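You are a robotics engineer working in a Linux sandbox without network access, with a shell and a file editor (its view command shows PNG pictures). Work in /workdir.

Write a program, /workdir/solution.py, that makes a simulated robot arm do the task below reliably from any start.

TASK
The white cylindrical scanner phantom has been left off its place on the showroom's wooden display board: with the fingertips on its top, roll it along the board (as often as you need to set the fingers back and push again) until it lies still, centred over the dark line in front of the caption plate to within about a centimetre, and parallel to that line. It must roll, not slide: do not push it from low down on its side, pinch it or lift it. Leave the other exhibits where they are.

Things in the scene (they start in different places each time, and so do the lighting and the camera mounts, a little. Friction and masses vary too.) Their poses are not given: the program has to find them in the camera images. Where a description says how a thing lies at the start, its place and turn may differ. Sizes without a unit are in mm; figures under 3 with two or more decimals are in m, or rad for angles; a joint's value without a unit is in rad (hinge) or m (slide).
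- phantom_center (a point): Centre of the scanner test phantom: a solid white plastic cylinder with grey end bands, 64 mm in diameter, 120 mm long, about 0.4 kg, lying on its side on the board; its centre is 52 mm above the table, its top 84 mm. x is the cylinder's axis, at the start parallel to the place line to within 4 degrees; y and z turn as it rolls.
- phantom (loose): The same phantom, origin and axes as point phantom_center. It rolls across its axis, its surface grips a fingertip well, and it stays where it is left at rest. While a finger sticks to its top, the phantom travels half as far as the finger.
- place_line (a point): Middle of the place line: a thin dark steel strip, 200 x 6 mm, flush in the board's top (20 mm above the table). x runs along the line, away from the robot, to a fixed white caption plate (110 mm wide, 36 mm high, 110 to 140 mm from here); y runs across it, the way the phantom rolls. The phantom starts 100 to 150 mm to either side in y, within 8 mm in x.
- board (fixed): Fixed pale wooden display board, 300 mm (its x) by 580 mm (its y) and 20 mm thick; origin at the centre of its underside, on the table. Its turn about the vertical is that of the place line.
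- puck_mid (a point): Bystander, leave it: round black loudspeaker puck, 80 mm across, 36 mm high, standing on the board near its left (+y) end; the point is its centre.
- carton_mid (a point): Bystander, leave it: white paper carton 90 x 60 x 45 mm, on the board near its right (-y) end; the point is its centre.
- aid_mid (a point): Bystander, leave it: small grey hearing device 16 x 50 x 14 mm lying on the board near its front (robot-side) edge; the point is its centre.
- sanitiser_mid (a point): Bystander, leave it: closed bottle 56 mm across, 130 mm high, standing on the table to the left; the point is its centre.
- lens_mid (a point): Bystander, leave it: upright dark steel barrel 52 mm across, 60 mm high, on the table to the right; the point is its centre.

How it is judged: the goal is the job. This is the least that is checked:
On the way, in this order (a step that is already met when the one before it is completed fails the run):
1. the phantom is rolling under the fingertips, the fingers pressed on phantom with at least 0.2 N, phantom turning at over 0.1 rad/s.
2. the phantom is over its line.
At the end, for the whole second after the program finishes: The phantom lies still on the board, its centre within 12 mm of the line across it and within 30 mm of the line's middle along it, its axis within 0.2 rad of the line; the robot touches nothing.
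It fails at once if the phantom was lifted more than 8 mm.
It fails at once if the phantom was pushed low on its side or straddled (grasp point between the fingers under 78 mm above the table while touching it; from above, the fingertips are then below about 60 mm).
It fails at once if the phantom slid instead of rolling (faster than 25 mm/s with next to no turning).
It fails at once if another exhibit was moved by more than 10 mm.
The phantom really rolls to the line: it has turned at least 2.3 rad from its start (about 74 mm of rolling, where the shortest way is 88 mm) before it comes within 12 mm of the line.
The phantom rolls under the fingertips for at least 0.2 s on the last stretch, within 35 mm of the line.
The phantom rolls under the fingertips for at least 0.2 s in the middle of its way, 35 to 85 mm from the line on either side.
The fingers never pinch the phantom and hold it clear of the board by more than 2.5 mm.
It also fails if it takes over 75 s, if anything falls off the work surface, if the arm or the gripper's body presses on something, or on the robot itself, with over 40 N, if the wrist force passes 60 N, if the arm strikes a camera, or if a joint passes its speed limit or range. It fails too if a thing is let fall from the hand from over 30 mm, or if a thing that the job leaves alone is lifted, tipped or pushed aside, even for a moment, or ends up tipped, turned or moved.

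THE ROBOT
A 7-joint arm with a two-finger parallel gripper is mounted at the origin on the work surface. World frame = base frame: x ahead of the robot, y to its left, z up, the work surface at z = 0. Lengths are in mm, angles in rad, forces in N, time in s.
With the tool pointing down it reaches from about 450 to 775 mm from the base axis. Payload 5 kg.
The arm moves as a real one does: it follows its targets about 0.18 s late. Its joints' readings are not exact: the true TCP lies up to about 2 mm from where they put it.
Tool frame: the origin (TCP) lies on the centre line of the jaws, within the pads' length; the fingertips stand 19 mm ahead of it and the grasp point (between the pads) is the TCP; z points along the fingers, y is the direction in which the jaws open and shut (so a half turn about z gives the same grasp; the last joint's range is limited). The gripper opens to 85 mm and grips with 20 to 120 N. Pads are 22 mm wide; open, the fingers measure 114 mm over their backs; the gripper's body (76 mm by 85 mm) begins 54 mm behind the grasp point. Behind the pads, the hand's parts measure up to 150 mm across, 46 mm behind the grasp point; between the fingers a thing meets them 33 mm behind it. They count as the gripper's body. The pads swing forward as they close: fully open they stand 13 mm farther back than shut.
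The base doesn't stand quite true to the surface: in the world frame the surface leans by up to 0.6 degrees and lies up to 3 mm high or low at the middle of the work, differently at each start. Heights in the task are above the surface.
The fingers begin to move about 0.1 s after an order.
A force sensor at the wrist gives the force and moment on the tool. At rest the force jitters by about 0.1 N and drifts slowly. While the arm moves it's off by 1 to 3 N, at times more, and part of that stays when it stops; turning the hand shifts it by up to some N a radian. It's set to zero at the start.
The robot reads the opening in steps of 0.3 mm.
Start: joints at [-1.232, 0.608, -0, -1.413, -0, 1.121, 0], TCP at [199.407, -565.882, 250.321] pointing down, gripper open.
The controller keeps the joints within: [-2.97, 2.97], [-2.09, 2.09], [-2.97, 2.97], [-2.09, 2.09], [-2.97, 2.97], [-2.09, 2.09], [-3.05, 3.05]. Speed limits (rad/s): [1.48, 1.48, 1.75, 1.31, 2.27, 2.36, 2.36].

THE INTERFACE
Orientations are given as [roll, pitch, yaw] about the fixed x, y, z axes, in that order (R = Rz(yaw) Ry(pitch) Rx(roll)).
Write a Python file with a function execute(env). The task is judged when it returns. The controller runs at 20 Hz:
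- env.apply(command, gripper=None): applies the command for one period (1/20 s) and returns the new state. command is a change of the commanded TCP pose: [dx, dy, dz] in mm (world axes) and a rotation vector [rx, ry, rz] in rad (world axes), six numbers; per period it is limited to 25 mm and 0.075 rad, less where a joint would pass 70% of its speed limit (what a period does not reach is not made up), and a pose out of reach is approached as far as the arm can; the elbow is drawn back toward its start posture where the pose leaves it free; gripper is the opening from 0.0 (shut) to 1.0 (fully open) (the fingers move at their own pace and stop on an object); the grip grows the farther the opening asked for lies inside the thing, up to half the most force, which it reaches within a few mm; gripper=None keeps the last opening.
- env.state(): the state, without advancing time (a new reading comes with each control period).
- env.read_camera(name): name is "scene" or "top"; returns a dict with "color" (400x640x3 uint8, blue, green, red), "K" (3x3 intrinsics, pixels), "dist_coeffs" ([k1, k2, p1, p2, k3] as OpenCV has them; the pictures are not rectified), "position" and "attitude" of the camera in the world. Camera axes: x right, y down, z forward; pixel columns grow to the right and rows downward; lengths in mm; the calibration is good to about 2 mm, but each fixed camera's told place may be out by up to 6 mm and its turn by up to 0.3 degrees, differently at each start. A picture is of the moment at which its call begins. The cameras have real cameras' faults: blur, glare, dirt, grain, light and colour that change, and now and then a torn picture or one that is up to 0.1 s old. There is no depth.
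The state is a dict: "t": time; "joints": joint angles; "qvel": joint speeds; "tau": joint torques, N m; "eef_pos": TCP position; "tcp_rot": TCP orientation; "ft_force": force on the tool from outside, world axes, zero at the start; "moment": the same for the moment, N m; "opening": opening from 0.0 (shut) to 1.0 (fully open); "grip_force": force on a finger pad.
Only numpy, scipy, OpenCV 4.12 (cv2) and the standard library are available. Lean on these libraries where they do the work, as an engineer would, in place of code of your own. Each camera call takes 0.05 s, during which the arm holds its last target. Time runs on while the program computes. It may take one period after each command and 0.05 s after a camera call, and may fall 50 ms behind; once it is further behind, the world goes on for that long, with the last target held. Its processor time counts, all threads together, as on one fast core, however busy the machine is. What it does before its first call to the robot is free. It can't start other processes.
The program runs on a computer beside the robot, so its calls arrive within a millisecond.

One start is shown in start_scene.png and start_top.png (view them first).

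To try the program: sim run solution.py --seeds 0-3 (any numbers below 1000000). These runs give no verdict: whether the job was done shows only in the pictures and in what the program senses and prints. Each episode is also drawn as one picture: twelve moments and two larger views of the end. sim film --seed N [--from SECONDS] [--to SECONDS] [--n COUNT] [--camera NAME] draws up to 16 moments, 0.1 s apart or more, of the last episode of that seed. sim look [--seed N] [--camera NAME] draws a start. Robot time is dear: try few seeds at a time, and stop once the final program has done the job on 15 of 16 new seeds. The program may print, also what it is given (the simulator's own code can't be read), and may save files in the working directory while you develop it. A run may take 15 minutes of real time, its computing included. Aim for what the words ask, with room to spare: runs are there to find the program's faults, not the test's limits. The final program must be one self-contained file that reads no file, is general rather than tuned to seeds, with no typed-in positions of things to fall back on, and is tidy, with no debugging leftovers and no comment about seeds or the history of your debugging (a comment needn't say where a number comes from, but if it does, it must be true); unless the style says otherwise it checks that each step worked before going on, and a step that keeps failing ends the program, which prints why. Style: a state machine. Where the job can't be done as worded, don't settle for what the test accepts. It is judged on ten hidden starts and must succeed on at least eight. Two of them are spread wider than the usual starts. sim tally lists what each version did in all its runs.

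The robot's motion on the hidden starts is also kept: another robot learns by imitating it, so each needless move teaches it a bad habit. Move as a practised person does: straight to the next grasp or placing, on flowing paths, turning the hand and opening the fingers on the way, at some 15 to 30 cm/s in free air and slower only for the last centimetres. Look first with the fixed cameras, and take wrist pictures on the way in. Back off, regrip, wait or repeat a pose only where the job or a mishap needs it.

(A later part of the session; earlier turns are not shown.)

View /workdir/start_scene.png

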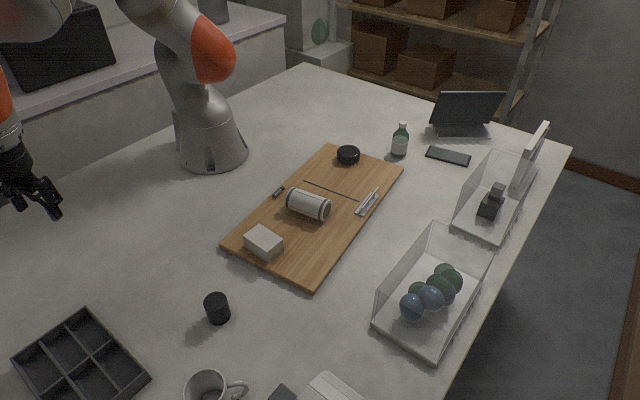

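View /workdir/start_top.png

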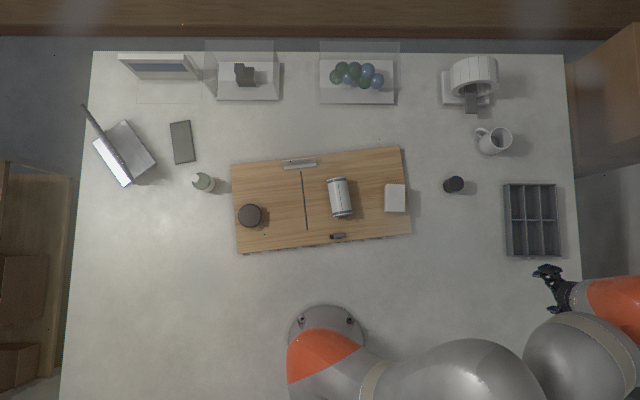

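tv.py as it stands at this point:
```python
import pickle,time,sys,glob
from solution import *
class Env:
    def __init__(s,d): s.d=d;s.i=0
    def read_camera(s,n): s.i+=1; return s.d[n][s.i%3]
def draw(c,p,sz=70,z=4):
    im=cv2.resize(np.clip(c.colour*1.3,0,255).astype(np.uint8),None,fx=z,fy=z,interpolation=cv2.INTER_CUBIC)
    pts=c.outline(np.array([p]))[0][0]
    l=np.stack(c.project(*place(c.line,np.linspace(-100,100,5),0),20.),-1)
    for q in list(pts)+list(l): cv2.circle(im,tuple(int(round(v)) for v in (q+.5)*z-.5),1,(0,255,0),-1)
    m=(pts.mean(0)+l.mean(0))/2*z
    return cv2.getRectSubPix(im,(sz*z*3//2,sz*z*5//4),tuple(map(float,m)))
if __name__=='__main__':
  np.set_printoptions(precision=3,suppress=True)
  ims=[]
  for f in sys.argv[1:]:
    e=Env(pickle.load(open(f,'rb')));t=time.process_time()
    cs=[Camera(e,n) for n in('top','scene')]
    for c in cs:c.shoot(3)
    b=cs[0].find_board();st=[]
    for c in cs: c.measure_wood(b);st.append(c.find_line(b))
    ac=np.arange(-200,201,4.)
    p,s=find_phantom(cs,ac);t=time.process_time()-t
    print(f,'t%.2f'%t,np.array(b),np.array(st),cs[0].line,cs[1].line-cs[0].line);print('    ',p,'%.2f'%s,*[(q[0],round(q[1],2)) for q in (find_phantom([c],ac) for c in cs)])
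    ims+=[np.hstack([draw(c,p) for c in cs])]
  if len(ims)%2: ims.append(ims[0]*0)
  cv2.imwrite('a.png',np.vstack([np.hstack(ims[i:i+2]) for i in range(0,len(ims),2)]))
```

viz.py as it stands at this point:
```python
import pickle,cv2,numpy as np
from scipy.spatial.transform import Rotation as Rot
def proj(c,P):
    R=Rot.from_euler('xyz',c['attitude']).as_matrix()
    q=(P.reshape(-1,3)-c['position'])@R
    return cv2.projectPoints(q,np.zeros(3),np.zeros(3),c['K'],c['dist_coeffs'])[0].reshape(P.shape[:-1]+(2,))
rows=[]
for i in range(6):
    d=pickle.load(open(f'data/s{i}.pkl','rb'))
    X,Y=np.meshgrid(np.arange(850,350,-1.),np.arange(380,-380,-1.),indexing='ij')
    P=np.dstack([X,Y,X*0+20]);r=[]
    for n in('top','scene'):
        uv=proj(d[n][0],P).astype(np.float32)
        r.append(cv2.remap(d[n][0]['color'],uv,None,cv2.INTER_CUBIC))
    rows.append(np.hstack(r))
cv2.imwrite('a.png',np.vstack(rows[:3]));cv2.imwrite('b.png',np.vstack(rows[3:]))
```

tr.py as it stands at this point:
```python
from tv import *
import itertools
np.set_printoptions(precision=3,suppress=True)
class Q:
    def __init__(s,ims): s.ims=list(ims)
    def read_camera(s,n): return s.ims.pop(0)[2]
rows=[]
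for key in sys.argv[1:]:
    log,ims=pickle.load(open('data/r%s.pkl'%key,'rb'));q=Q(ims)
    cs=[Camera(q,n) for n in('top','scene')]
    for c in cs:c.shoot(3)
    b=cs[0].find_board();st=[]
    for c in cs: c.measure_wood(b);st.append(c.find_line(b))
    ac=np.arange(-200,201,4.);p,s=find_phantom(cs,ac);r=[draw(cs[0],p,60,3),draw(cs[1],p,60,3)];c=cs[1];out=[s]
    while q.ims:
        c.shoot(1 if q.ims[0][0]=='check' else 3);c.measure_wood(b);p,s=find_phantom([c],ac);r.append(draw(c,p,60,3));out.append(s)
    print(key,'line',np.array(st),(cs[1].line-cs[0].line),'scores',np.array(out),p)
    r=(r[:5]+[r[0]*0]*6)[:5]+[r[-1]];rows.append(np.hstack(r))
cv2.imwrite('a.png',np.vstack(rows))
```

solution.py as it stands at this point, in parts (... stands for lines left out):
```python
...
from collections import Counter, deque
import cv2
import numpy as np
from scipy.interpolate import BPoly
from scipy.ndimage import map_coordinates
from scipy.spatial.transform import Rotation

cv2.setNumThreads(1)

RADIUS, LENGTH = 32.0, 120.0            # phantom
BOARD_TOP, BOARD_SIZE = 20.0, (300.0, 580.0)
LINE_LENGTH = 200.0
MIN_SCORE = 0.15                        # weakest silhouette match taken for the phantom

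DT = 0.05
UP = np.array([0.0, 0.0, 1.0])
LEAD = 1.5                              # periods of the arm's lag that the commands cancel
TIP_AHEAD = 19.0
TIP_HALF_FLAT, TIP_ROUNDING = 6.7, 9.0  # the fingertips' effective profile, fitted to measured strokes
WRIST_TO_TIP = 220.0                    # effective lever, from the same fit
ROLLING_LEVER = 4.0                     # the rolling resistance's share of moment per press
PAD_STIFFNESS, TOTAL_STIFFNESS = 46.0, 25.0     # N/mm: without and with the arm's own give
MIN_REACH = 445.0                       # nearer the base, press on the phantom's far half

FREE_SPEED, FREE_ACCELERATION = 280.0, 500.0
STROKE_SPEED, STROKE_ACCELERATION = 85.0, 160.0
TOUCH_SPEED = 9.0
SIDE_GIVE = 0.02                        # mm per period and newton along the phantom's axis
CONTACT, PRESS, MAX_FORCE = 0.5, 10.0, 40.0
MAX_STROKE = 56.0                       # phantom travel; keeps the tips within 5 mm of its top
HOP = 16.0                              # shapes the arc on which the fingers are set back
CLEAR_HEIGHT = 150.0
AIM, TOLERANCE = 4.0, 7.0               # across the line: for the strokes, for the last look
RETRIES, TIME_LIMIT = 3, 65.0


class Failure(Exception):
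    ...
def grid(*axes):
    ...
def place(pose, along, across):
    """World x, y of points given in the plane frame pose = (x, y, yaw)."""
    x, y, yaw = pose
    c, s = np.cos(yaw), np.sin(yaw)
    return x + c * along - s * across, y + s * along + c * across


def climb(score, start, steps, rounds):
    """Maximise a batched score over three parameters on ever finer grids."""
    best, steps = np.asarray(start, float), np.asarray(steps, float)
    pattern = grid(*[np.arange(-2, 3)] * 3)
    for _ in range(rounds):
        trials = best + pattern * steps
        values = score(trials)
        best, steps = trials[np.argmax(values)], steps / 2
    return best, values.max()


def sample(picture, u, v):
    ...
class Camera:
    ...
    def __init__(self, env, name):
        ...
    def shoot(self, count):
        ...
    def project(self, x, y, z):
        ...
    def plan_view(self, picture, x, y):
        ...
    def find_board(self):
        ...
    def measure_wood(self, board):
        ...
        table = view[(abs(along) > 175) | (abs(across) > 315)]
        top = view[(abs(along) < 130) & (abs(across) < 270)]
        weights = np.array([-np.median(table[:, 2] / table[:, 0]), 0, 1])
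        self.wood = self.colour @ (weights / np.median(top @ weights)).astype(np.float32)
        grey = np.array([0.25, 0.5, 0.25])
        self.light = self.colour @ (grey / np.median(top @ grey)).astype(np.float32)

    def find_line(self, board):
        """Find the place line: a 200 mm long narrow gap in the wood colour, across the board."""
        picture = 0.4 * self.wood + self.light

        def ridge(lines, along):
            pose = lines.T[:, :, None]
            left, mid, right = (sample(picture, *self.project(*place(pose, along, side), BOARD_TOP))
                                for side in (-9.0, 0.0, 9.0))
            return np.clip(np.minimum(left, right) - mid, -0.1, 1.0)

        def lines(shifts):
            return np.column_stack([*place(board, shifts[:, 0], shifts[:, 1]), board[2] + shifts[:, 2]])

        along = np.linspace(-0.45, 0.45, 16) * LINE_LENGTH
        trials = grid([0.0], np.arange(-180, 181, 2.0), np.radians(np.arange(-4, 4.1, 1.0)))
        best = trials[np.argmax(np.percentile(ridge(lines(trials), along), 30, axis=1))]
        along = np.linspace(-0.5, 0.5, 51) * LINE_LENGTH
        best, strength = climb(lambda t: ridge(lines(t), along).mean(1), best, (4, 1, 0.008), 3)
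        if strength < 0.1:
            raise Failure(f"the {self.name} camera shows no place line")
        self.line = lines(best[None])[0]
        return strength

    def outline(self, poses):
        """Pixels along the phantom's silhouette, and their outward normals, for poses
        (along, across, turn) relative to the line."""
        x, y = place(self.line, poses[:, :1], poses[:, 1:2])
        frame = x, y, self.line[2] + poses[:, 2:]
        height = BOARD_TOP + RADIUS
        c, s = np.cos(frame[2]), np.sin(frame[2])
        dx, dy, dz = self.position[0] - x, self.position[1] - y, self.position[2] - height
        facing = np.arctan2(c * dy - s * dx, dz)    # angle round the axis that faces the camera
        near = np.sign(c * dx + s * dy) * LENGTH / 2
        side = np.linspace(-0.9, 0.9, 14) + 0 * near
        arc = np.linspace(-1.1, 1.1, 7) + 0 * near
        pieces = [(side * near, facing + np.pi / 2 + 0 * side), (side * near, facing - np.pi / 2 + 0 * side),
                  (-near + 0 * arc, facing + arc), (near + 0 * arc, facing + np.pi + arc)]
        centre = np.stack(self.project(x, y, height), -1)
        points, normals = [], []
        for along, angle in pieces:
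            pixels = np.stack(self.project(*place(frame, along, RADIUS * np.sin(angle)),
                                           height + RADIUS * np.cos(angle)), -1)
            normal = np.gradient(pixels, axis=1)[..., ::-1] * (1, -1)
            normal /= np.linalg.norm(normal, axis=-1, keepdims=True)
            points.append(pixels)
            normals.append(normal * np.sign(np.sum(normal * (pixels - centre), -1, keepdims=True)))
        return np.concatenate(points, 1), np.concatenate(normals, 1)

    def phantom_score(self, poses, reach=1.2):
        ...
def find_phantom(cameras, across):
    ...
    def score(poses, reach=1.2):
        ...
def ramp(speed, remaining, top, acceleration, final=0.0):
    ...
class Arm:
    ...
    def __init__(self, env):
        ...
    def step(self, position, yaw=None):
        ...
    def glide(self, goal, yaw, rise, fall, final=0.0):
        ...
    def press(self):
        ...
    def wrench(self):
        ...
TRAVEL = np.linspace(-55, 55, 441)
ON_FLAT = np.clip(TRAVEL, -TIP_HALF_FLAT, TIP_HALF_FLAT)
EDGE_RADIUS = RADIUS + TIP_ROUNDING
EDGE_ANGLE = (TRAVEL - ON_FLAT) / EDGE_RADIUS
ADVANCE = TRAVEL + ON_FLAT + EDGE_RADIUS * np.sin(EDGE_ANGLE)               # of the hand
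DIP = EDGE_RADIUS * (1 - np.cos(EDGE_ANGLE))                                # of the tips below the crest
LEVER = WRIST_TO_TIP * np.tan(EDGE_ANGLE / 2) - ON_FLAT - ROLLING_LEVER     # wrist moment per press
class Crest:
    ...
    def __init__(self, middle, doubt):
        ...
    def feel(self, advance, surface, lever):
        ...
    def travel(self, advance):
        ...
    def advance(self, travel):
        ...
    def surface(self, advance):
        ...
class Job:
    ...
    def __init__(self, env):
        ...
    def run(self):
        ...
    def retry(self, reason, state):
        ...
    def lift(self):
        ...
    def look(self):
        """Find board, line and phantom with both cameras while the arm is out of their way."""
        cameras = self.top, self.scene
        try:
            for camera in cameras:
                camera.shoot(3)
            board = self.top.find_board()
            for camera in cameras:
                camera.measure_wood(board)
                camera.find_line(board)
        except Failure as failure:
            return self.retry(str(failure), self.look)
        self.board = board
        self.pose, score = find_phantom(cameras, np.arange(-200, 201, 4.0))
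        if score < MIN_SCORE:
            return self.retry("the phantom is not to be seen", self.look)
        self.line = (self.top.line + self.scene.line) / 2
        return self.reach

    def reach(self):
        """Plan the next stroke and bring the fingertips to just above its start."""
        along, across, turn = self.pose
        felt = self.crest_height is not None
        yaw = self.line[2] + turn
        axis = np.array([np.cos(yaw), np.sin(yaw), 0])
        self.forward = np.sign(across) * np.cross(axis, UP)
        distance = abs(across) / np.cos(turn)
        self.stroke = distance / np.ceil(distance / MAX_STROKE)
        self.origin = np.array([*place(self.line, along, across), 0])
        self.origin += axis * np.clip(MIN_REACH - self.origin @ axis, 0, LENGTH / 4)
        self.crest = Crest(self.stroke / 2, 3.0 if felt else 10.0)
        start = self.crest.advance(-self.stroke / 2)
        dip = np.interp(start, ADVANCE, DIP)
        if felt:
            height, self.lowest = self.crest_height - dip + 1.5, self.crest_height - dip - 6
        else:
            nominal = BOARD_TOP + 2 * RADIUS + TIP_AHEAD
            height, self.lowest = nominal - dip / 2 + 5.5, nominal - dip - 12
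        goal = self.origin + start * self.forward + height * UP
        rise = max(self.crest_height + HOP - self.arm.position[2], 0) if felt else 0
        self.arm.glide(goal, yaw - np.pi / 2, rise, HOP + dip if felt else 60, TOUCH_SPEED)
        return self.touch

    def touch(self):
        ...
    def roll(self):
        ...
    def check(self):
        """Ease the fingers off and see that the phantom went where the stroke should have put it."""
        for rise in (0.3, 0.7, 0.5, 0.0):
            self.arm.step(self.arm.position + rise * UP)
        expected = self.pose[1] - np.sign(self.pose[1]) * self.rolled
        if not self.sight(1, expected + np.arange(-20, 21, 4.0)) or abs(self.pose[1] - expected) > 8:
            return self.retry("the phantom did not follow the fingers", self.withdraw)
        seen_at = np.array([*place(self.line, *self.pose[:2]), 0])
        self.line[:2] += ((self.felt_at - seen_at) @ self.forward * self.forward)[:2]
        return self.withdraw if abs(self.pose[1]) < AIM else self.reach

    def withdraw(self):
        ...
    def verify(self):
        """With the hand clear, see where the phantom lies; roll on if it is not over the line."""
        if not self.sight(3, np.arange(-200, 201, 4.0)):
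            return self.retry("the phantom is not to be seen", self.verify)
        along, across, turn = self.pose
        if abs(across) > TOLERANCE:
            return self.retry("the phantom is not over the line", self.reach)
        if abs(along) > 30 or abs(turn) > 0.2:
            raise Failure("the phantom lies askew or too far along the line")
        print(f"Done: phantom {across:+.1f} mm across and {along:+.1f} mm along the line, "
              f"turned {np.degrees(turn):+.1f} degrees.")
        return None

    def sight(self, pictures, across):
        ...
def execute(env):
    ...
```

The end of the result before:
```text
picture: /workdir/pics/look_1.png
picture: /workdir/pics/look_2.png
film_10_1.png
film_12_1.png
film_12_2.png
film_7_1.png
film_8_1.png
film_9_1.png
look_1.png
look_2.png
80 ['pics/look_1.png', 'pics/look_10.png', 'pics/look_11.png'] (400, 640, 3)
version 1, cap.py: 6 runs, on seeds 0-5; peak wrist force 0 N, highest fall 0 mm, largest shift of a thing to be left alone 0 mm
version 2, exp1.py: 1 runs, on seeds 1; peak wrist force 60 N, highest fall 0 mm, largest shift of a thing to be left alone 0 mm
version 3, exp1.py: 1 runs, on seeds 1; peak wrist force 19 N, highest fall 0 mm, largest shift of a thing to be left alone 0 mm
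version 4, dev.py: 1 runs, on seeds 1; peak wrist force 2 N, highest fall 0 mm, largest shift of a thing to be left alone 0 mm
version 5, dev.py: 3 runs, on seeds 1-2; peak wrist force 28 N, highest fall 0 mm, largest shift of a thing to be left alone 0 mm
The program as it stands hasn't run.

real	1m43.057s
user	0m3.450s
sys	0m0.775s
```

```bash
cd /workdir; python3 - <<'E'
s=open('solution.py').read()
def R(a,b):
    global s
    assert a in s,a
    s=s.replace(a,b)
R("6.7, 9.0  #","6.2, 6.8  #");R("= 220.0 ","= 225.0 ");R("ROLLING_LEVER = 4.0","ROLLING_LEVER = 2.0");R("46.0, 25.0","60.0, 28.0")
R("TOUCH_SPEED = 9.0","TOUCH_SPEED = 11.0")
R('''MAX_STROKE = 56.0                       # phantom travel; keeps the tips within 5 mm of its top
''','''MAX_STROKE = 60.0                       # phantom travel; keeps the tips within a centimetre of its top
FIRST_RUN_UP = 20.0                     # travel before the crest while only the cameras tell its place
''')
R("4.0, 7.0","6.0, 8.0")
R('''        self.stroke = distance / np.ceil(distance / MAX_STROKE)
''','''        longest_run_up = MAX_STROKE / 2 if felt else FIRST_RUN_UP
        strokes = np.ceil((distance + MAX_STROKE / 2 - longest_run_up + (0 if felt else 3)) / MAX_STROKE)
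        self.stroke = min(distance / strokes, longest_run_up + MAX_STROKE / 2)
        run_up = min(self.stroke / 2, longest_run_up)
''')
R("Crest(self.stroke / 2,","Crest(run_up,");R("advance(-self.stroke / 2)","advance(-run_up)")
R('''        if not self.sight(1, expected + np.arange(-20, 21, 4.0)) or abs(self.pose[1] - expected) > 8:
''','''        window = expected + np.arange(-20, 21, 4.0)
        if not any(self.sight(count, window) and abs(self.pose[1] - expected) < slack
                   for count, slack in ((1, 4), (3, 10))):
''')
R("self.sight(3, np.arange(-200, 201, 4.0))","self.sight(3, self.runway)")
R('''        self.pose, score = find_phantom(cameras, np.arange(-200, 201, 4.0))
''','''        self.runway = across_of(self.top.line, board) + np.arange(-RUNWAY, RUNWAY + 1, 4.0)
        self.pose, score = find_phantom(cameras, self.runway)
''')
R('''def climb(''','''def across_of(pose, point):
    """How far a world point lies along the y axis of the plane frame pose."""
    x, y, yaw = pose
    return np.cos(yaw) * (point[1] - y) - np.sin(yaw) * (point[0] - x)


def climb(''')
R('''MIN_SCORE =''','''RUNWAY = 168.0                          # half the board's free length between the exhibits at its ends
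MIN_SCORE =''')
open('solution.py','w').write(s)
E
cat > ts.py <<'E'
from tv import *
np.set_printoptions(precision=2,suppress=True,linewidth=150)
D=[pickle.load(open(f'data/s{i}.pkl','rb')) for i in range(6)]
cal={n:{k:np.mean([d[n][0][k] for d in D],0) for k in('K','dist_coeffs','position','attitude')} for n in('top','scene')}
class E1:
    def __init__(s,im): s.im=im
    def read_camera(s,n): return dict(cal[n],color=s.im)
T=[]
for i in range(1,81):
    im=cv2.imread(f'pics/look_{i}.png');n='top' if im[5:30,200:400].mean((0,1))[2]/im[5:30,200:400].mean((0,1))[0]>1.25 and im[330:380,290:350,2].mean()>im[330:380,290:350,0].mean()*1.25 else 'scene'
    c=Camera(E1(im),n);c.shoot(1)
    try:
        b=c.find_board();c.measure_wood(b);st=c.find_line(b)
        p,s=find_phantom([c],across_of(c.line,b)+np.arange(-168,169,4.))
        print(i,n,np.array(b),'line %.2f'%st,'off %.0f'%across_of(b,c.line),p,'%.2f'%s);t=draw(c,p,70,2)
    except Failure as f: print(i,f);t=cv2.resize(im,(210,175))
    cv2.putText(t,str(i),(2,12),0,.4,(0,0,255));T.append(t)
cv2.imwrite('a.png',np.vstack([np.hstack(T[i:i+8]) for i in range(0,80,8)]))
E
python3 ts.py
```

View /workdir/a.png

```text
1 top [479.61  32.72  -0.17] line 0.58 off 64 [   3.5  -135.27   -0.03] 0.58
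2 scene [511.61 -12.29  -0.21] line 0.39 off 66 [   0.5  -131.54   -0.02] 0.37
3 scene [621.7   47.53  -0.03] line 0.56 off -61 [ -6.   136.75   0.02] 0.53
4 the scene camera shows no place line
5 top [560.22  74.47  -0.07] line 0.55 off -70 [ -7.5  128.4   -0.03] 0.52
6 the top camera shows no place line
7 the scene camera shows no place line
8 scene [480.68  -9.74   0.14] line 0.50 off 53 [   2.5  -113.47    0.01] 0.43
9 top [597.8  124.56  -0.14] line 0.56 off 65 [   4.   -126.02   -0.01] 0.50
10 scene [579.47 101.89  -0.14] line 0.45 off 86 [   2.5  -127.24    0.01] 0.48
11 the scene camera shows no place line
12 scene [545.  75.  -0.] line 0.59 off -65 [ -1.   120.02   0.04] 0.37
13 top [540. -40.  -0.] line 0.85 off 53 [  -3.   -125.01   -0.07] 0.48
14 scene [535. -40.  -0.] line 0.44 off 57 [  -2.   -125.42   -0.07] 0.41
15 the scene camera shows no place line
16 scene [476.72  27.49   0.1 ] line 0.50 off -48 [  1.   109.95  -0.04] 0.52
17 top [471.35 -49.63  -0.07] line 0.52 off -66 [  3.5  113.29   0.01] 0.57
18 scene [499.5  -49.99  -0.1 ] line 0.68 off -55 [  2.   114.67   0.01] 0.46
19 the scene camera shows no place line
20 scene [457.57 111.72  -0.07] line 0.38 off 65 [   3.5  -106.9     0.01] 0.48
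21 the scene camera shows no place line
22 scene [560.   0.  -0.] line 0.44 off 78 [  -5.5  -134.71   -0.03] 0.50
23 the scene camera shows no place line
24 scene [452.15 -63.45   0.03] line 0.51 off 57 [   0.   -124.2     0.03] 0.55
25 the scene camera shows no place line
26 the scene camera shows no place line
27 scene [431.77 117.14  -0.21] line 0.48 off 72 [  -2.5  -120.68    0.04] 0.43
28 scene [ 515.31 -133.87   -0.03] line 0.65 off -54 [  7.5  128.     0.01] 0.39
29 the scene camera shows no place line
30 scene [468.35  11.53   0.1 ] line 0.44 off 73 [   4.   -138.47   -0.07] 0.44
31 the scene camera shows no place line
32 scene [544.76 -45.8    0.1 ] line 0.60 off -60 [  7.   114.13  -0.04] 0.44
33 the scene camera shows no place line
34 scene [499.95  68.7    0.14] line 0.36 off -55 [  2.5  128.57  -0.04] 0.39
35 the scene camera shows no place line
36 scene [500.53  55.48  -0.1 ] line 0.53 off -57 [  6.5  114.37  -0.01] 0.55
37 the scene camera shows no place line
38 scene [482.15 -15.71  -0.14] line 0.39 off -42 [ -6.   109.82   0.05] 0.41
39 the scene camera shows no place line
40 scene [521.04 -20.28  -0.17] line 0.50 off 54 [  -2.   -100.22    0.06] 0.43
41 the scene camera shows no place line
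42 scene [526.35 -91.87   0.07] line 0.59 off 72 [   5.5  -122.38    0.01] 0.47
43 the scene camera shows no place line
44 scene [595.  45.  -0.] line 0.59 off -69 [  5.   142.51   0.03] 0.42
45 the scene camera shows no place line
46 scene [556.34   9.21  -0.14] line 0.52 off 64 [   8.5  -112.6     0.02] 0.45
47 top [ 581.42 -135.69   -0.14] line 0.33 off -54 [ -5.5  122.04  -0.02] 0.39
48 scene [ 598.44 -160.95   -0.1 ] line 0.70 off -49 [ -4.5  121.99  -0.03] 0.39
49 the scene camera shows no place line
50 scene [518.33 -33.49   0.1 ] line 0.49 off 84 [  -5.5  -142.27   -0.04] 0.49
51 the scene camera shows no place line
52 scene [535.92 -28.32  -0.14] line 0.51 off -70 [  0.5  142.35   0.03] 0.42
53 the scene camera shows no place line
54 scene [561.58  -8.11   0.17] line 0.48 off 60 [  -0.5  -122.78   -0.06] 0.41
55 the scene camera shows no place line
56 scene [612.12 -46.81   0.14] line 0.48 off 63 [  -4.5  -135.23   -0.03] 0.35
57 the scene camera shows no place line
58 scene [535.88  25.51  -0.03] line 0.31 off 74 [   5.   -133.82   -0.03] 0.40
59 the scene camera shows no place line
60 scene [ 464.11 -143.35    0.14] line 0.68 off -60 [ -5.   131.5    0.06] 0.53
61 the scene camera shows no place line
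62 scene [491.11  61.49  -0.1 ] line 0.41 off 64 [   0.5  -131.85    0.04] 0.48
63 the scene camera shows no place line
64 scene [508.22  26.07  -0.14] line 0.37 off 74 [  -0.5  -125.35    0.01] 0.54
65 the scene camera shows no place line
66 scene [510.39  -5.57   0.14] line 0.41 off 76 [   5.   -133.55    0.07] 0.47
67 the scene camera shows no place line
68 scene [565.  55.  -0.] line 0.37 off -50 [  0.   114.66   0.01] 0.33
69 scene [180. 265.  -0.] line 0.10 off -129 [-13.   104.98  -0.14] 0.33
70 scene [604.52   8.82   0.07] line 0.47 off 70 [  -3.   -130.8    -0.02] 0.54
71 top [551.96 -81.37   0.21] line 0.55 off 51 [   9.   -114.25   -0.04] 0.55
72 the top camera shows no place line
73 the scene camera shows no place line
74 scene [580.62   7.88  -0.07] line 0.52 off -52 [  5.   114.07  -0.04] 0.41
75 the scene camera shows no place line
76 the top camera shows no place line
77 the scene camera shows no place line
78 scene [545.66  24.62   0.17] line 0.54 off -54 [  9.5  120.68  -0.03] 0.38
79 the scene camera shows no place line
80 scene [489.47 -55.33  -0.17] line 0.65 off -56 [ -5.   108.8   -0.04] 0.48
```

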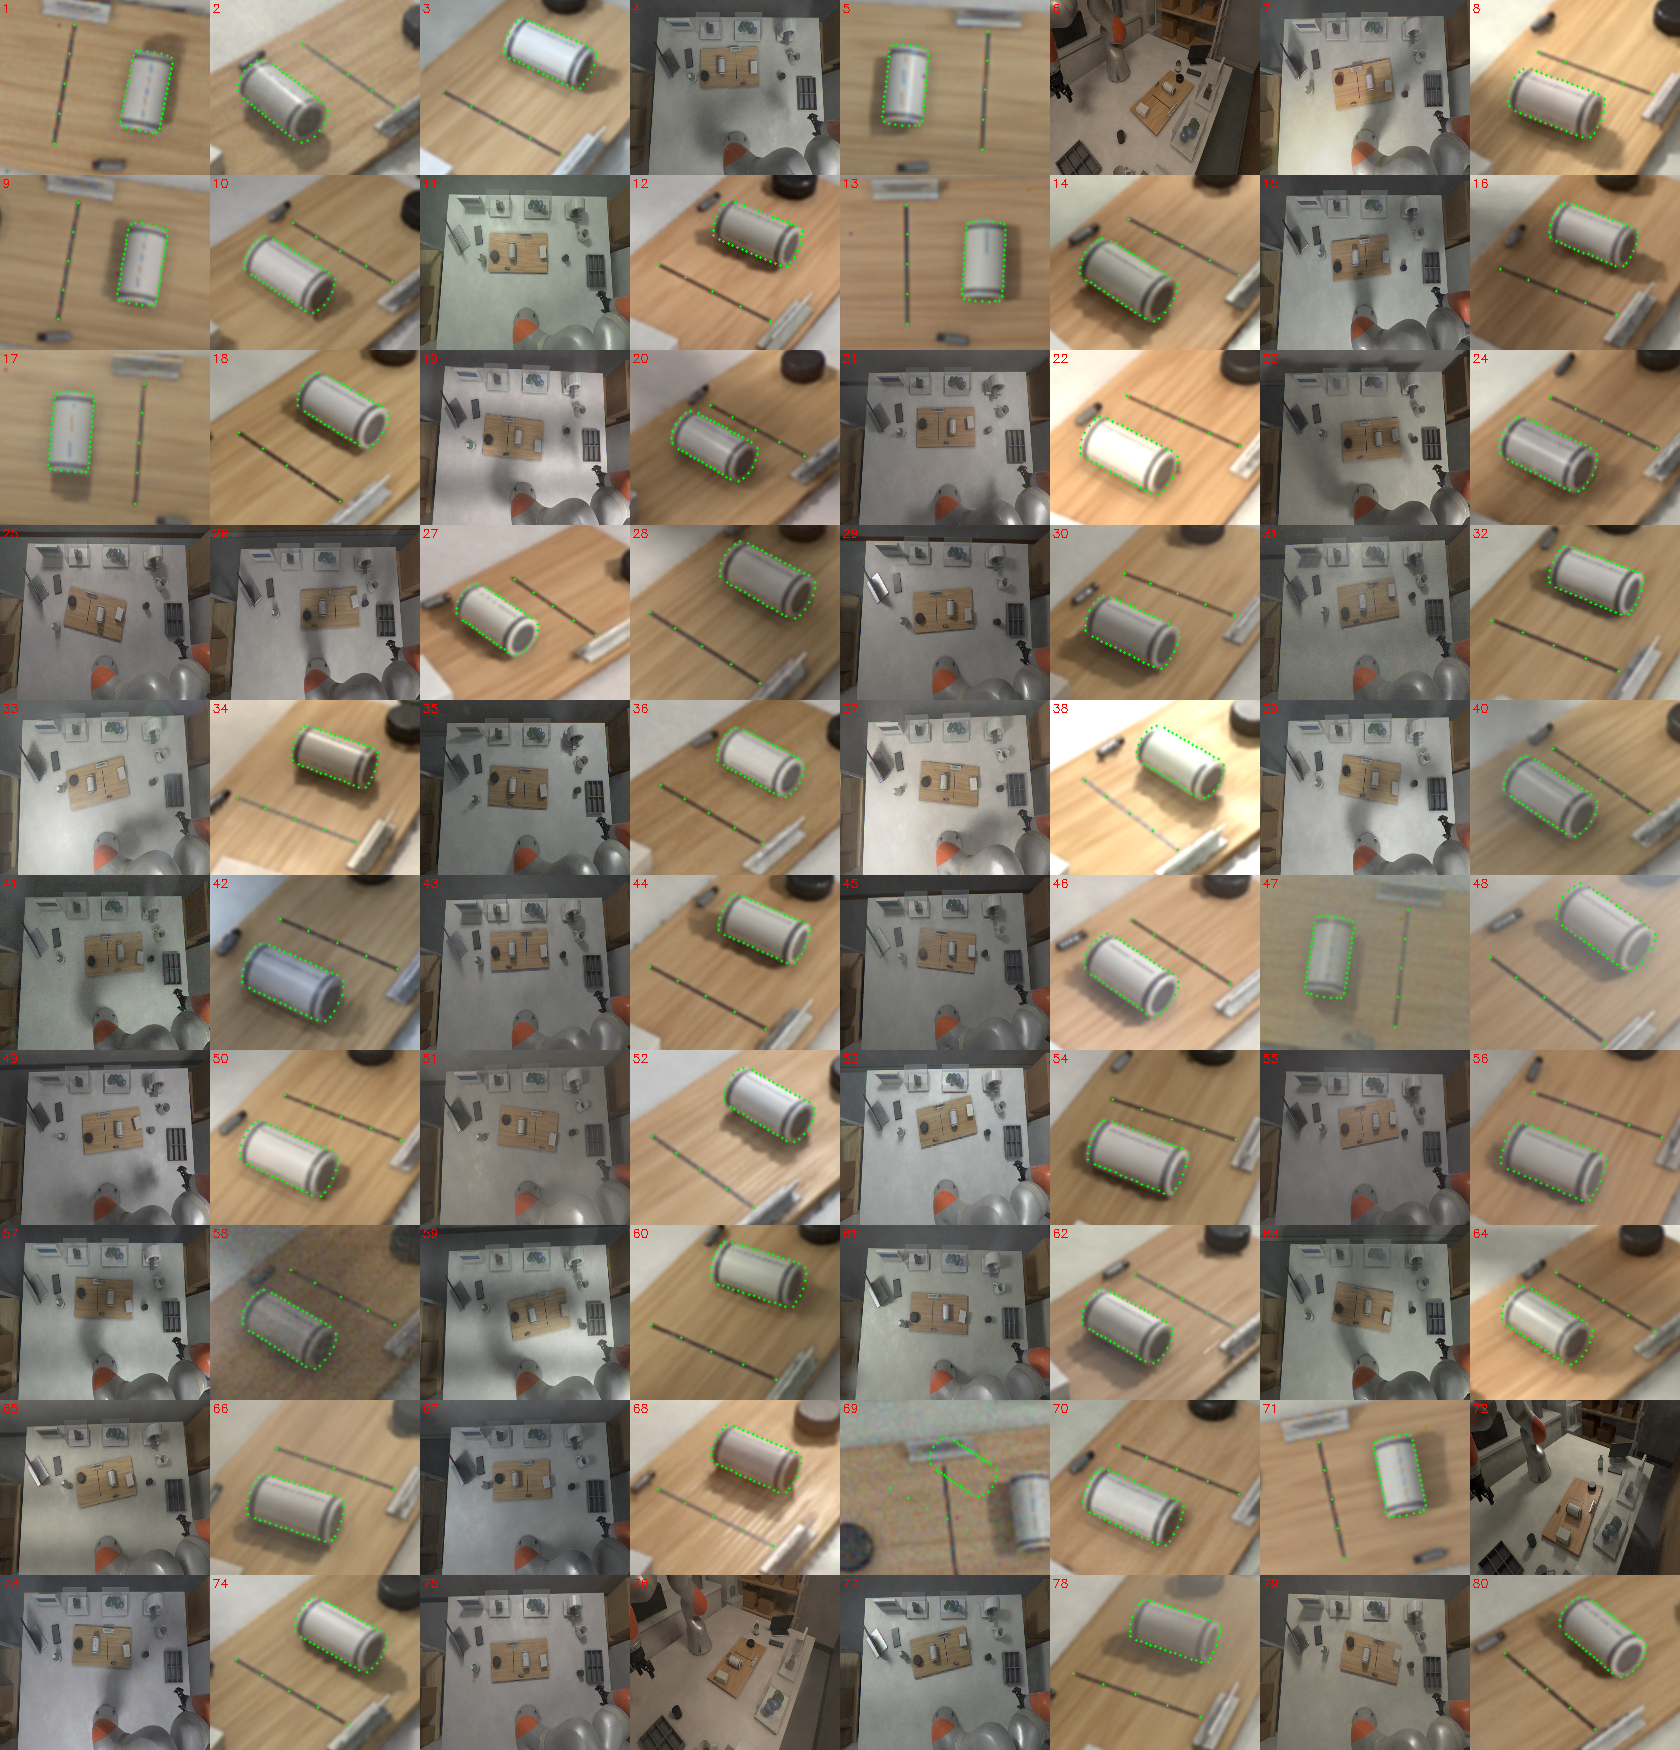

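```bash
cd /workdir; python3 - <<'E'
s=open('ts.py').read()
i=s.index("n='top' if");j=s.index("\n",i)
s=s[:i]+"n='scene' if (i%2==0 and i not in(4,26)) or i in(3,27) else 'top'"+s[j:]
open('ts.py','w').write(s)
E
python3 ts.py | grep -v scene.*line.*off; python3 ts.py | grep -E '^(6|72|76) '
```

View /workdir/a.png

```text
1 top [479.61  32.72  -0.17] line 0.58 off 64 [   3.5  -135.27   -0.03] 0.58
4 top [612.69  67.23   0.03] line 0.57 off -71 [ -6.5  146.57  -0.02] 0.58
5 top [560.22  74.47  -0.07] line 0.55 off -70 [ -7.5  128.4   -0.03] 0.52
7 top [483.97  28.97   0.17] line 0.50 off 49 [   1.5  -117.51    0.01] 0.54
9 top [597.8  124.56  -0.14] line 0.56 off 65 [   4.   -126.02   -0.01] 0.50
11 top [535.  80.  -0.] line 0.65 off -74 [  1.  127.5   0. ] 0.46
13 top [540. -40.  -0.] line 0.85 off 53 [  -3.   -125.01   -0.07] 0.48
15 top [498.97  54.97   0.1 ] line 0.52 off -57 [  8.   106.02  -0.03] 0.67
17 top [471.35 -49.63  -0.07] line 0.52 off -66 [  3.5  113.29   0.01] 0.57
19 top [463.09 129.8   -0.1 ] line 0.57 off 51 [   1.   -107.83    0.01] 0.55
21 top [545.   0.  -0.] line 0.51 off 73 [   1.   -137.79   -0.01] 0.54
23 top [443.41 -52.56   0.07] line 0.55 off 50 [  -7.5  -122.52   -0.01] 0.54
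25 top [456.23 111.94  -0.21] line 0.54 off 59 [  -5.   -120.01    0.05] 0.51
26 top [ 494.75 -137.01    0.03] line 0.55 off -59 [  5.5  131.63  -0.03] 0.50
29 top [477.73  30.03   0.07] line 0.58 off 63 [   9.   -139.5    -0.06] 0.52
31 top [542.88 -21.2    0.14] line 0.48 off -66 [  5.   119.73  -0.03] 0.58
33 top [496.01  85.65   0.21] line 0.55 off -66 [  2.   131.25  -0.03] 0.46
35 top [467.67  77.92  -0.03] line 0.53 off -66 [  4.   119.64  -0.03] 0.52
37 top [492.69 -31.08  -0.07] line 0.56 off -55 [  3.5  105.86   0.09] 0.61
39 top [524.63 -36.83  -0.14] line 0.58 off 48 [   2.5  -103.      0.04] 0.46
41 top [525.65 -81.9    0.07] line 0.55 off 60 [   9.5  -123.01    0.02] 0.51
43 top [557.55  70.31   0.03] line 0.54 off -79 [ 10.5  144.89  -0.01] 0.53
45 top [554.45  -5.5   -0.1 ] line 0.47 off 59 [   9.   -112.53    0.01] 0.60
47 top [ 581.42 -135.69   -0.14] line 0.33 off -54 [ -5.5  122.04  -0.02] 0.39
49 top [511.  -59.4   0.1] line 0.57 off 69 [   0.   -141.5    -0.04] 0.48
51 top [527.5  -22.77  -0.1 ] line 0.50 off -75 [  1.   143.01   0.07] 0.51
53 top [586.31  -2.5    0.21] line 0.46 off 47 [   3.   -123.48   -0.05] 0.54
55 top [568.33 -22.67   0.14] line 0.43 off 61 [  -6.5  -138.49   -0.04] 0.48
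57 top [565.86  24.46  -0.03] line 0.52 off 58 [   1.5  -128.75    0.  ] 0.58
59 top [ 446.   -130.03    0.17] line 0.56 off -72 [ -7.5  138.3    0.08] 0.54
61 top [457.5   73.27  -0.03] line 0.50 off 59 [   3.5  -132.46    0.03] 0.71
63 top [503.27  26.76  -0.14] line 0.49 off 76 [   2.   -126.74    0.03] 0.61
65 top [503.08   6.96   0.17] line 0.57 off 63 [   7.5  -133.24    0.06] 0.63
67 top [518.45  43.93   0.03] line 0.55 off -59 [ -3.   115.5    0.05] 0.48
69 top [588.3   50.82   0.14] line 0.58 off 68 [  -8.   -137.98   -0.01] 0.57
71 top [551.96 -81.37   0.21] line 0.55 off 51 [   9.   -114.25   -0.04] 0.55
73 top [581.38  38.93  -0.03] line 0.59 off -57 [  3.   118.53  -0.04] 0.59
75 top [480.28  65.3    0.07] line 0.53 off 59 [  -5.5  -123.26    0.03] 0.59
77 top [542.42  59.73   0.21] line 0.56 off -62 [  8.5  123.4   -0.03] 0.53
79 top [503.29 -51.41  -0.21] line 0.56 off -58 [ -5.5  107.05  -0.06] 0.56
6 scene [567.06  28.88  -0.07] line 0.59 off -69 [ -6.   124.51  -0.02] 0.48
72 scene [ 566.94 -103.75    0.21] line 0.31 off 57 [   1.   -110.26   -0.03] 0.41
76 scene [469.6   74.57   0.07] line 0.38 off 71 [  -4.5  -126.27    0.04] 0.45
```

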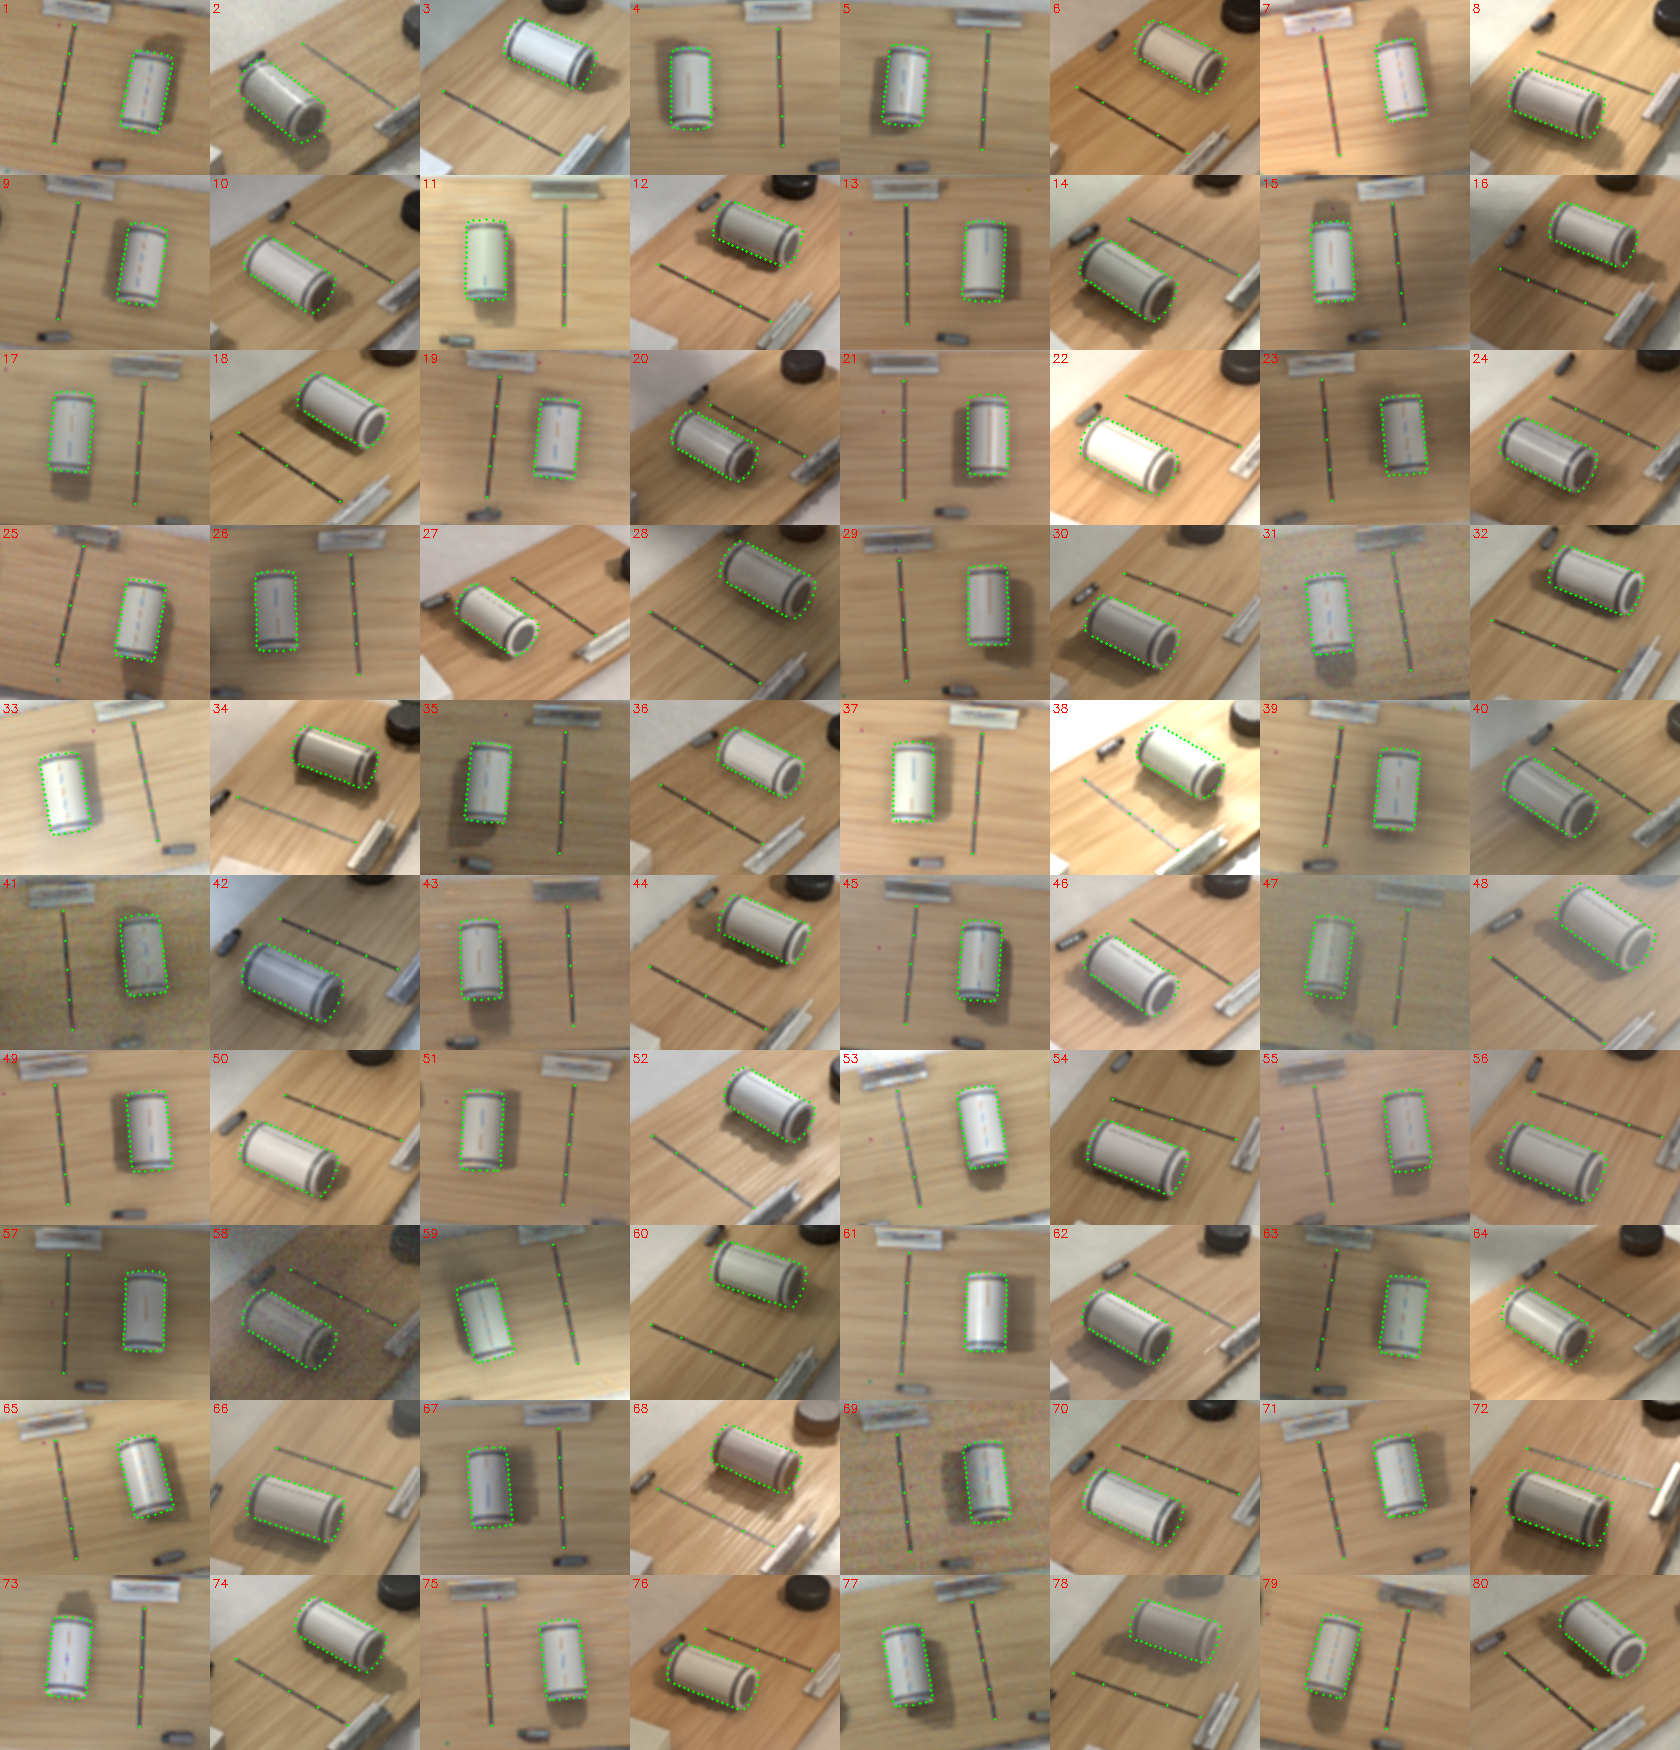

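```bash
cd /workdir; python3 - <<'E'
s=open('solution.py').read()
def R(a,b):
    global s
    assert a in s,a
    s=s.replace(a,b)
i=s.index('    def find_line');j=s.index('    def outline')
s=s[:i]+'''    def find_line(self, board):
        """Find the place line: a dark strip or, where it glints, a gap in the wood colour."""
        for picture in (self.light + 0.4 * self.wood, self.wood):
            self.line, contrast = self.fit_strip(picture, board)
            if contrast > MIN_CONTRAST:
                return
        raise Failure(f"the {self.name} camera shows no place line")

    def fit_strip(self, picture, board):
        """Pose and contrast of the best line-sized dark strip that runs along the board's x."""
        def lines(shifts):
            return np.column_stack([*place(board, shifts[:, 0], shifts[:, 1]), board[2] + shifts[:, 2]])

        def contrast(shifts, along):
            pose = lines(shifts).T[:, :, None]
            left, mid, right = (sample(picture, *self.project(*place(pose, along, side), BOARD_TOP))
                                for side in (-9.0, 0.0, 9.0))
            return np.clip(np.minimum(left, right) - mid, -0.1, 1.0)

        along = np.linspace(-0.45, 0.45, 16) * LINE_LENGTH
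        trials = grid([0.0], np.arange(-RUNWAY, RUNWAY + 1, 2.0), np.radians(np.arange(-4, 4.1, 1.0)))
        best = trials[np.argmax(np.percentile(contrast(trials, along), 30, axis=1))]
        along = np.linspace(-0.5, 0.5, 51) * LINE_LENGTH
        best, value = climb(lambda shifts: contrast(shifts, along).mean(1), best, (7, 1.5, 0.01), 4)
        return lines(best[None])[0], value

'''+s[j:]
R("MIN_SCORE =","MIN_CONTRAST = 0.15                     # faintest strip taken for the line\nMIN_SCORE =")
R('''            board = self.top.find_board()
            for camera in cameras:
                camera.measure_wood(board)
                camera.find_line(board)
''','''            self.board = self.top.find_board()
            for camera in cameras:
                camera.measure_wood(self.board)
                camera.find_line(self.board)
''')
R('''        self.board = board
        self.runway = across_of(self.top.line, board)''','''        if abs(across_of(self.top.line, self.scene.line)) > 35:
            return self.retry("the cameras disagree about the line", self.look)
        self.runway = across_of(self.top.line, self.board)''')
open('solution.py','w').write(s)
E
sed -i 's/st=c.find_line(b)/c.find_line(b);st=0/' ts.py; python3 ts.py | awk '{print $NF}' | sort | head -2
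sed -i 's/st.append(c.find_line(b))/c.find_line(b);st.append(c.fit_strip(c.light+.4*c.wood,b)[1])/; s/ac=np.arange(-200,201,4.)/ac=across_of(cs[0].line,b)+np.arange(-168,169,4.)/' tr.py
sim run dev.py --seeds 3,111,112,119 || sim run dev.py --seeds 111-113
```

```text
0.33
0.35
seed 3: ran (14.7 s)
  peaks (forces smoothed over 0.04 s; joint_speed as a share of its limit): {'wrist_N': 15.05, 'joint_speed': 0.36}
  printed:
    look t0.30 [ -2.5   131.145   0.02 ] [492.82 -44.12   0.03]
       roll 43.7/43.7 mid 9.8 h 99.8 land 12.4 press 7.8..11.1 touch 0.95s roll 1.60s
    check t6.55 [-3.    86.411  0.065] [-0.3  6.   0. ]
       roll 43.3/43.3 mid 23.4 h 99.7 land 9.3 press 8.3..13.2 touch 0.50s roll 1.60s
    check t9.55 [-1.    44.099  0.015] [ 0.2 -1.8  0. ]
       roll 44.1/44.1 mid 24.3 h 99.6 land 13.3 press 9.0..14.7 touch 0.55s roll 1.65s
    check t12.65 [-0.5   -2.021  0.03 ] [-0.   0.9  0. ]
    Done: phantom -1.1 mm across and -1.5 mm along the line, turned +0.6 degrees.
    verify t13.40 [-1.5   -1.105  0.01 ] [0. 0. 0.]
    key 27158
seed 111: ran (13.1 s)
  peaks (forces smoothed over 0.04 s; joint_speed as a share of its limit): {'wrist_N': 14.93, 'joint_speed': 0.35}
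  printed:
    look t0.30 [  -5.5  -122.86    0.  ] [441.67 -12.49   0.06]
       roll 41.0/41.0 mid 26.5 h 104.5 land 16.8 press 9.6..13.6 touch 0.80s roll 1.55s
    check t5.35 [ -3.    -81.638   0.02 ] [-0.2  2.9  0. ]
       roll 40.8/40.8 mid 21.4 h 104.5 land 8.5 press 8.3..12.9 touch 0.45s roll 1.55s
    check t8.20 [ -4.5   -39.539   0.02 ] [ 0.1 -0.8  0. ]
       roll 39.6/39.5 mid 21.5 h 104.3 land 8.3 press 8.9..13.4 touch 0.45s roll 1.55s
    check t11.05 [-5.     1.269  0.03 ] [ 0.  -0.4  0. ]
    Done: phantom +1.4 mm across and -5.0 mm along the line, turned +1.4 degrees.
    verify t11.80 [-5.     1.39   0.025] [0. 0. 0.]
    key 54771
seed 112: ran (14.05 s)
  peaks (forces smoothed over 0.04 s; joint_speed as a share of its limit): {'wrist_N': 14.47, 'joint_speed': 0.38}
  printed:
    look t0.30 [  -3.    -118.704    0.045] [452.43 164.15  -0.19]
       roll 39.6/39.6 mid 19.1 h 99.1 land 14.8 press 6.3..11.7 touch 1.15s roll 1.50s
    check t6.30 [ -3.5   -79.832   0.02 ] [0.1 0.4 0. ]
       roll 39.9/39.9 mid 23.0 h 98.9 land 13.4 press 8.2..14.3 touch 0.50s roll 1.55s
    check t9.20 [ -5.    -38.886   0.03 ] [0.1 0.4 0. ]
       roll 38.9/38.9 mid 20.5 h 98.7 land 14.1 press 7.1..11.6 touch 0.45s roll 1.50s
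    check t12.00 [-6.     0.782  0.025] [-0.  -0.3  0. ]
    Done: phantom +1.5 mm across and -6.0 mm along the line, turned +2.6 degrees.
    verify t12.75 [-6.     1.546  0.045] [0. 0. 0.]
    key 11611
seed 119: ran (11.4 s)
  peaks (forces smoothed over 0.04 s; joint_speed as a share of its limit): {'wrist_N': 16.56, 'joint_speed': 0.35}
  printed:
    look t0.30 [   2.    -101.188    0.04 ] [520.53  27.84  -0.14]
       roll 50.0/50.0 mid 16.2 h 100.9 land 16.3 press 5.2..10.1 touch 0.95s roll 1.75s
    check t6.00 [ -1.    -50.412   0.035] [-0.3 -2.6  0. ]
       roll 50.4/50.4 mid 27.5 h 101.2 land 18.4 press 7.4..11.4 touch 0.65s roll 1.75s
    check t9.35 [-4.     0.784  0.05 ] [0.  0.2 0. ]
    Done: phantom +1.6 mm across and -4.5 mm along the line, turned +2.6 degrees.
    verify t10.10 [-4.5    1.562  0.045] [0. 0. 0.]
    key 49450
seed 3 drawn, picture: /workdir/pics/film_16_3.png
seed 111 drawn, picture: /workdir/pics/film_16_111.png
seed 112 drawn, picture: /workdir/pics/film_16_112.png
seed 119 drawn, picture: /workdir/pics/film_16_119.png
4 run
```

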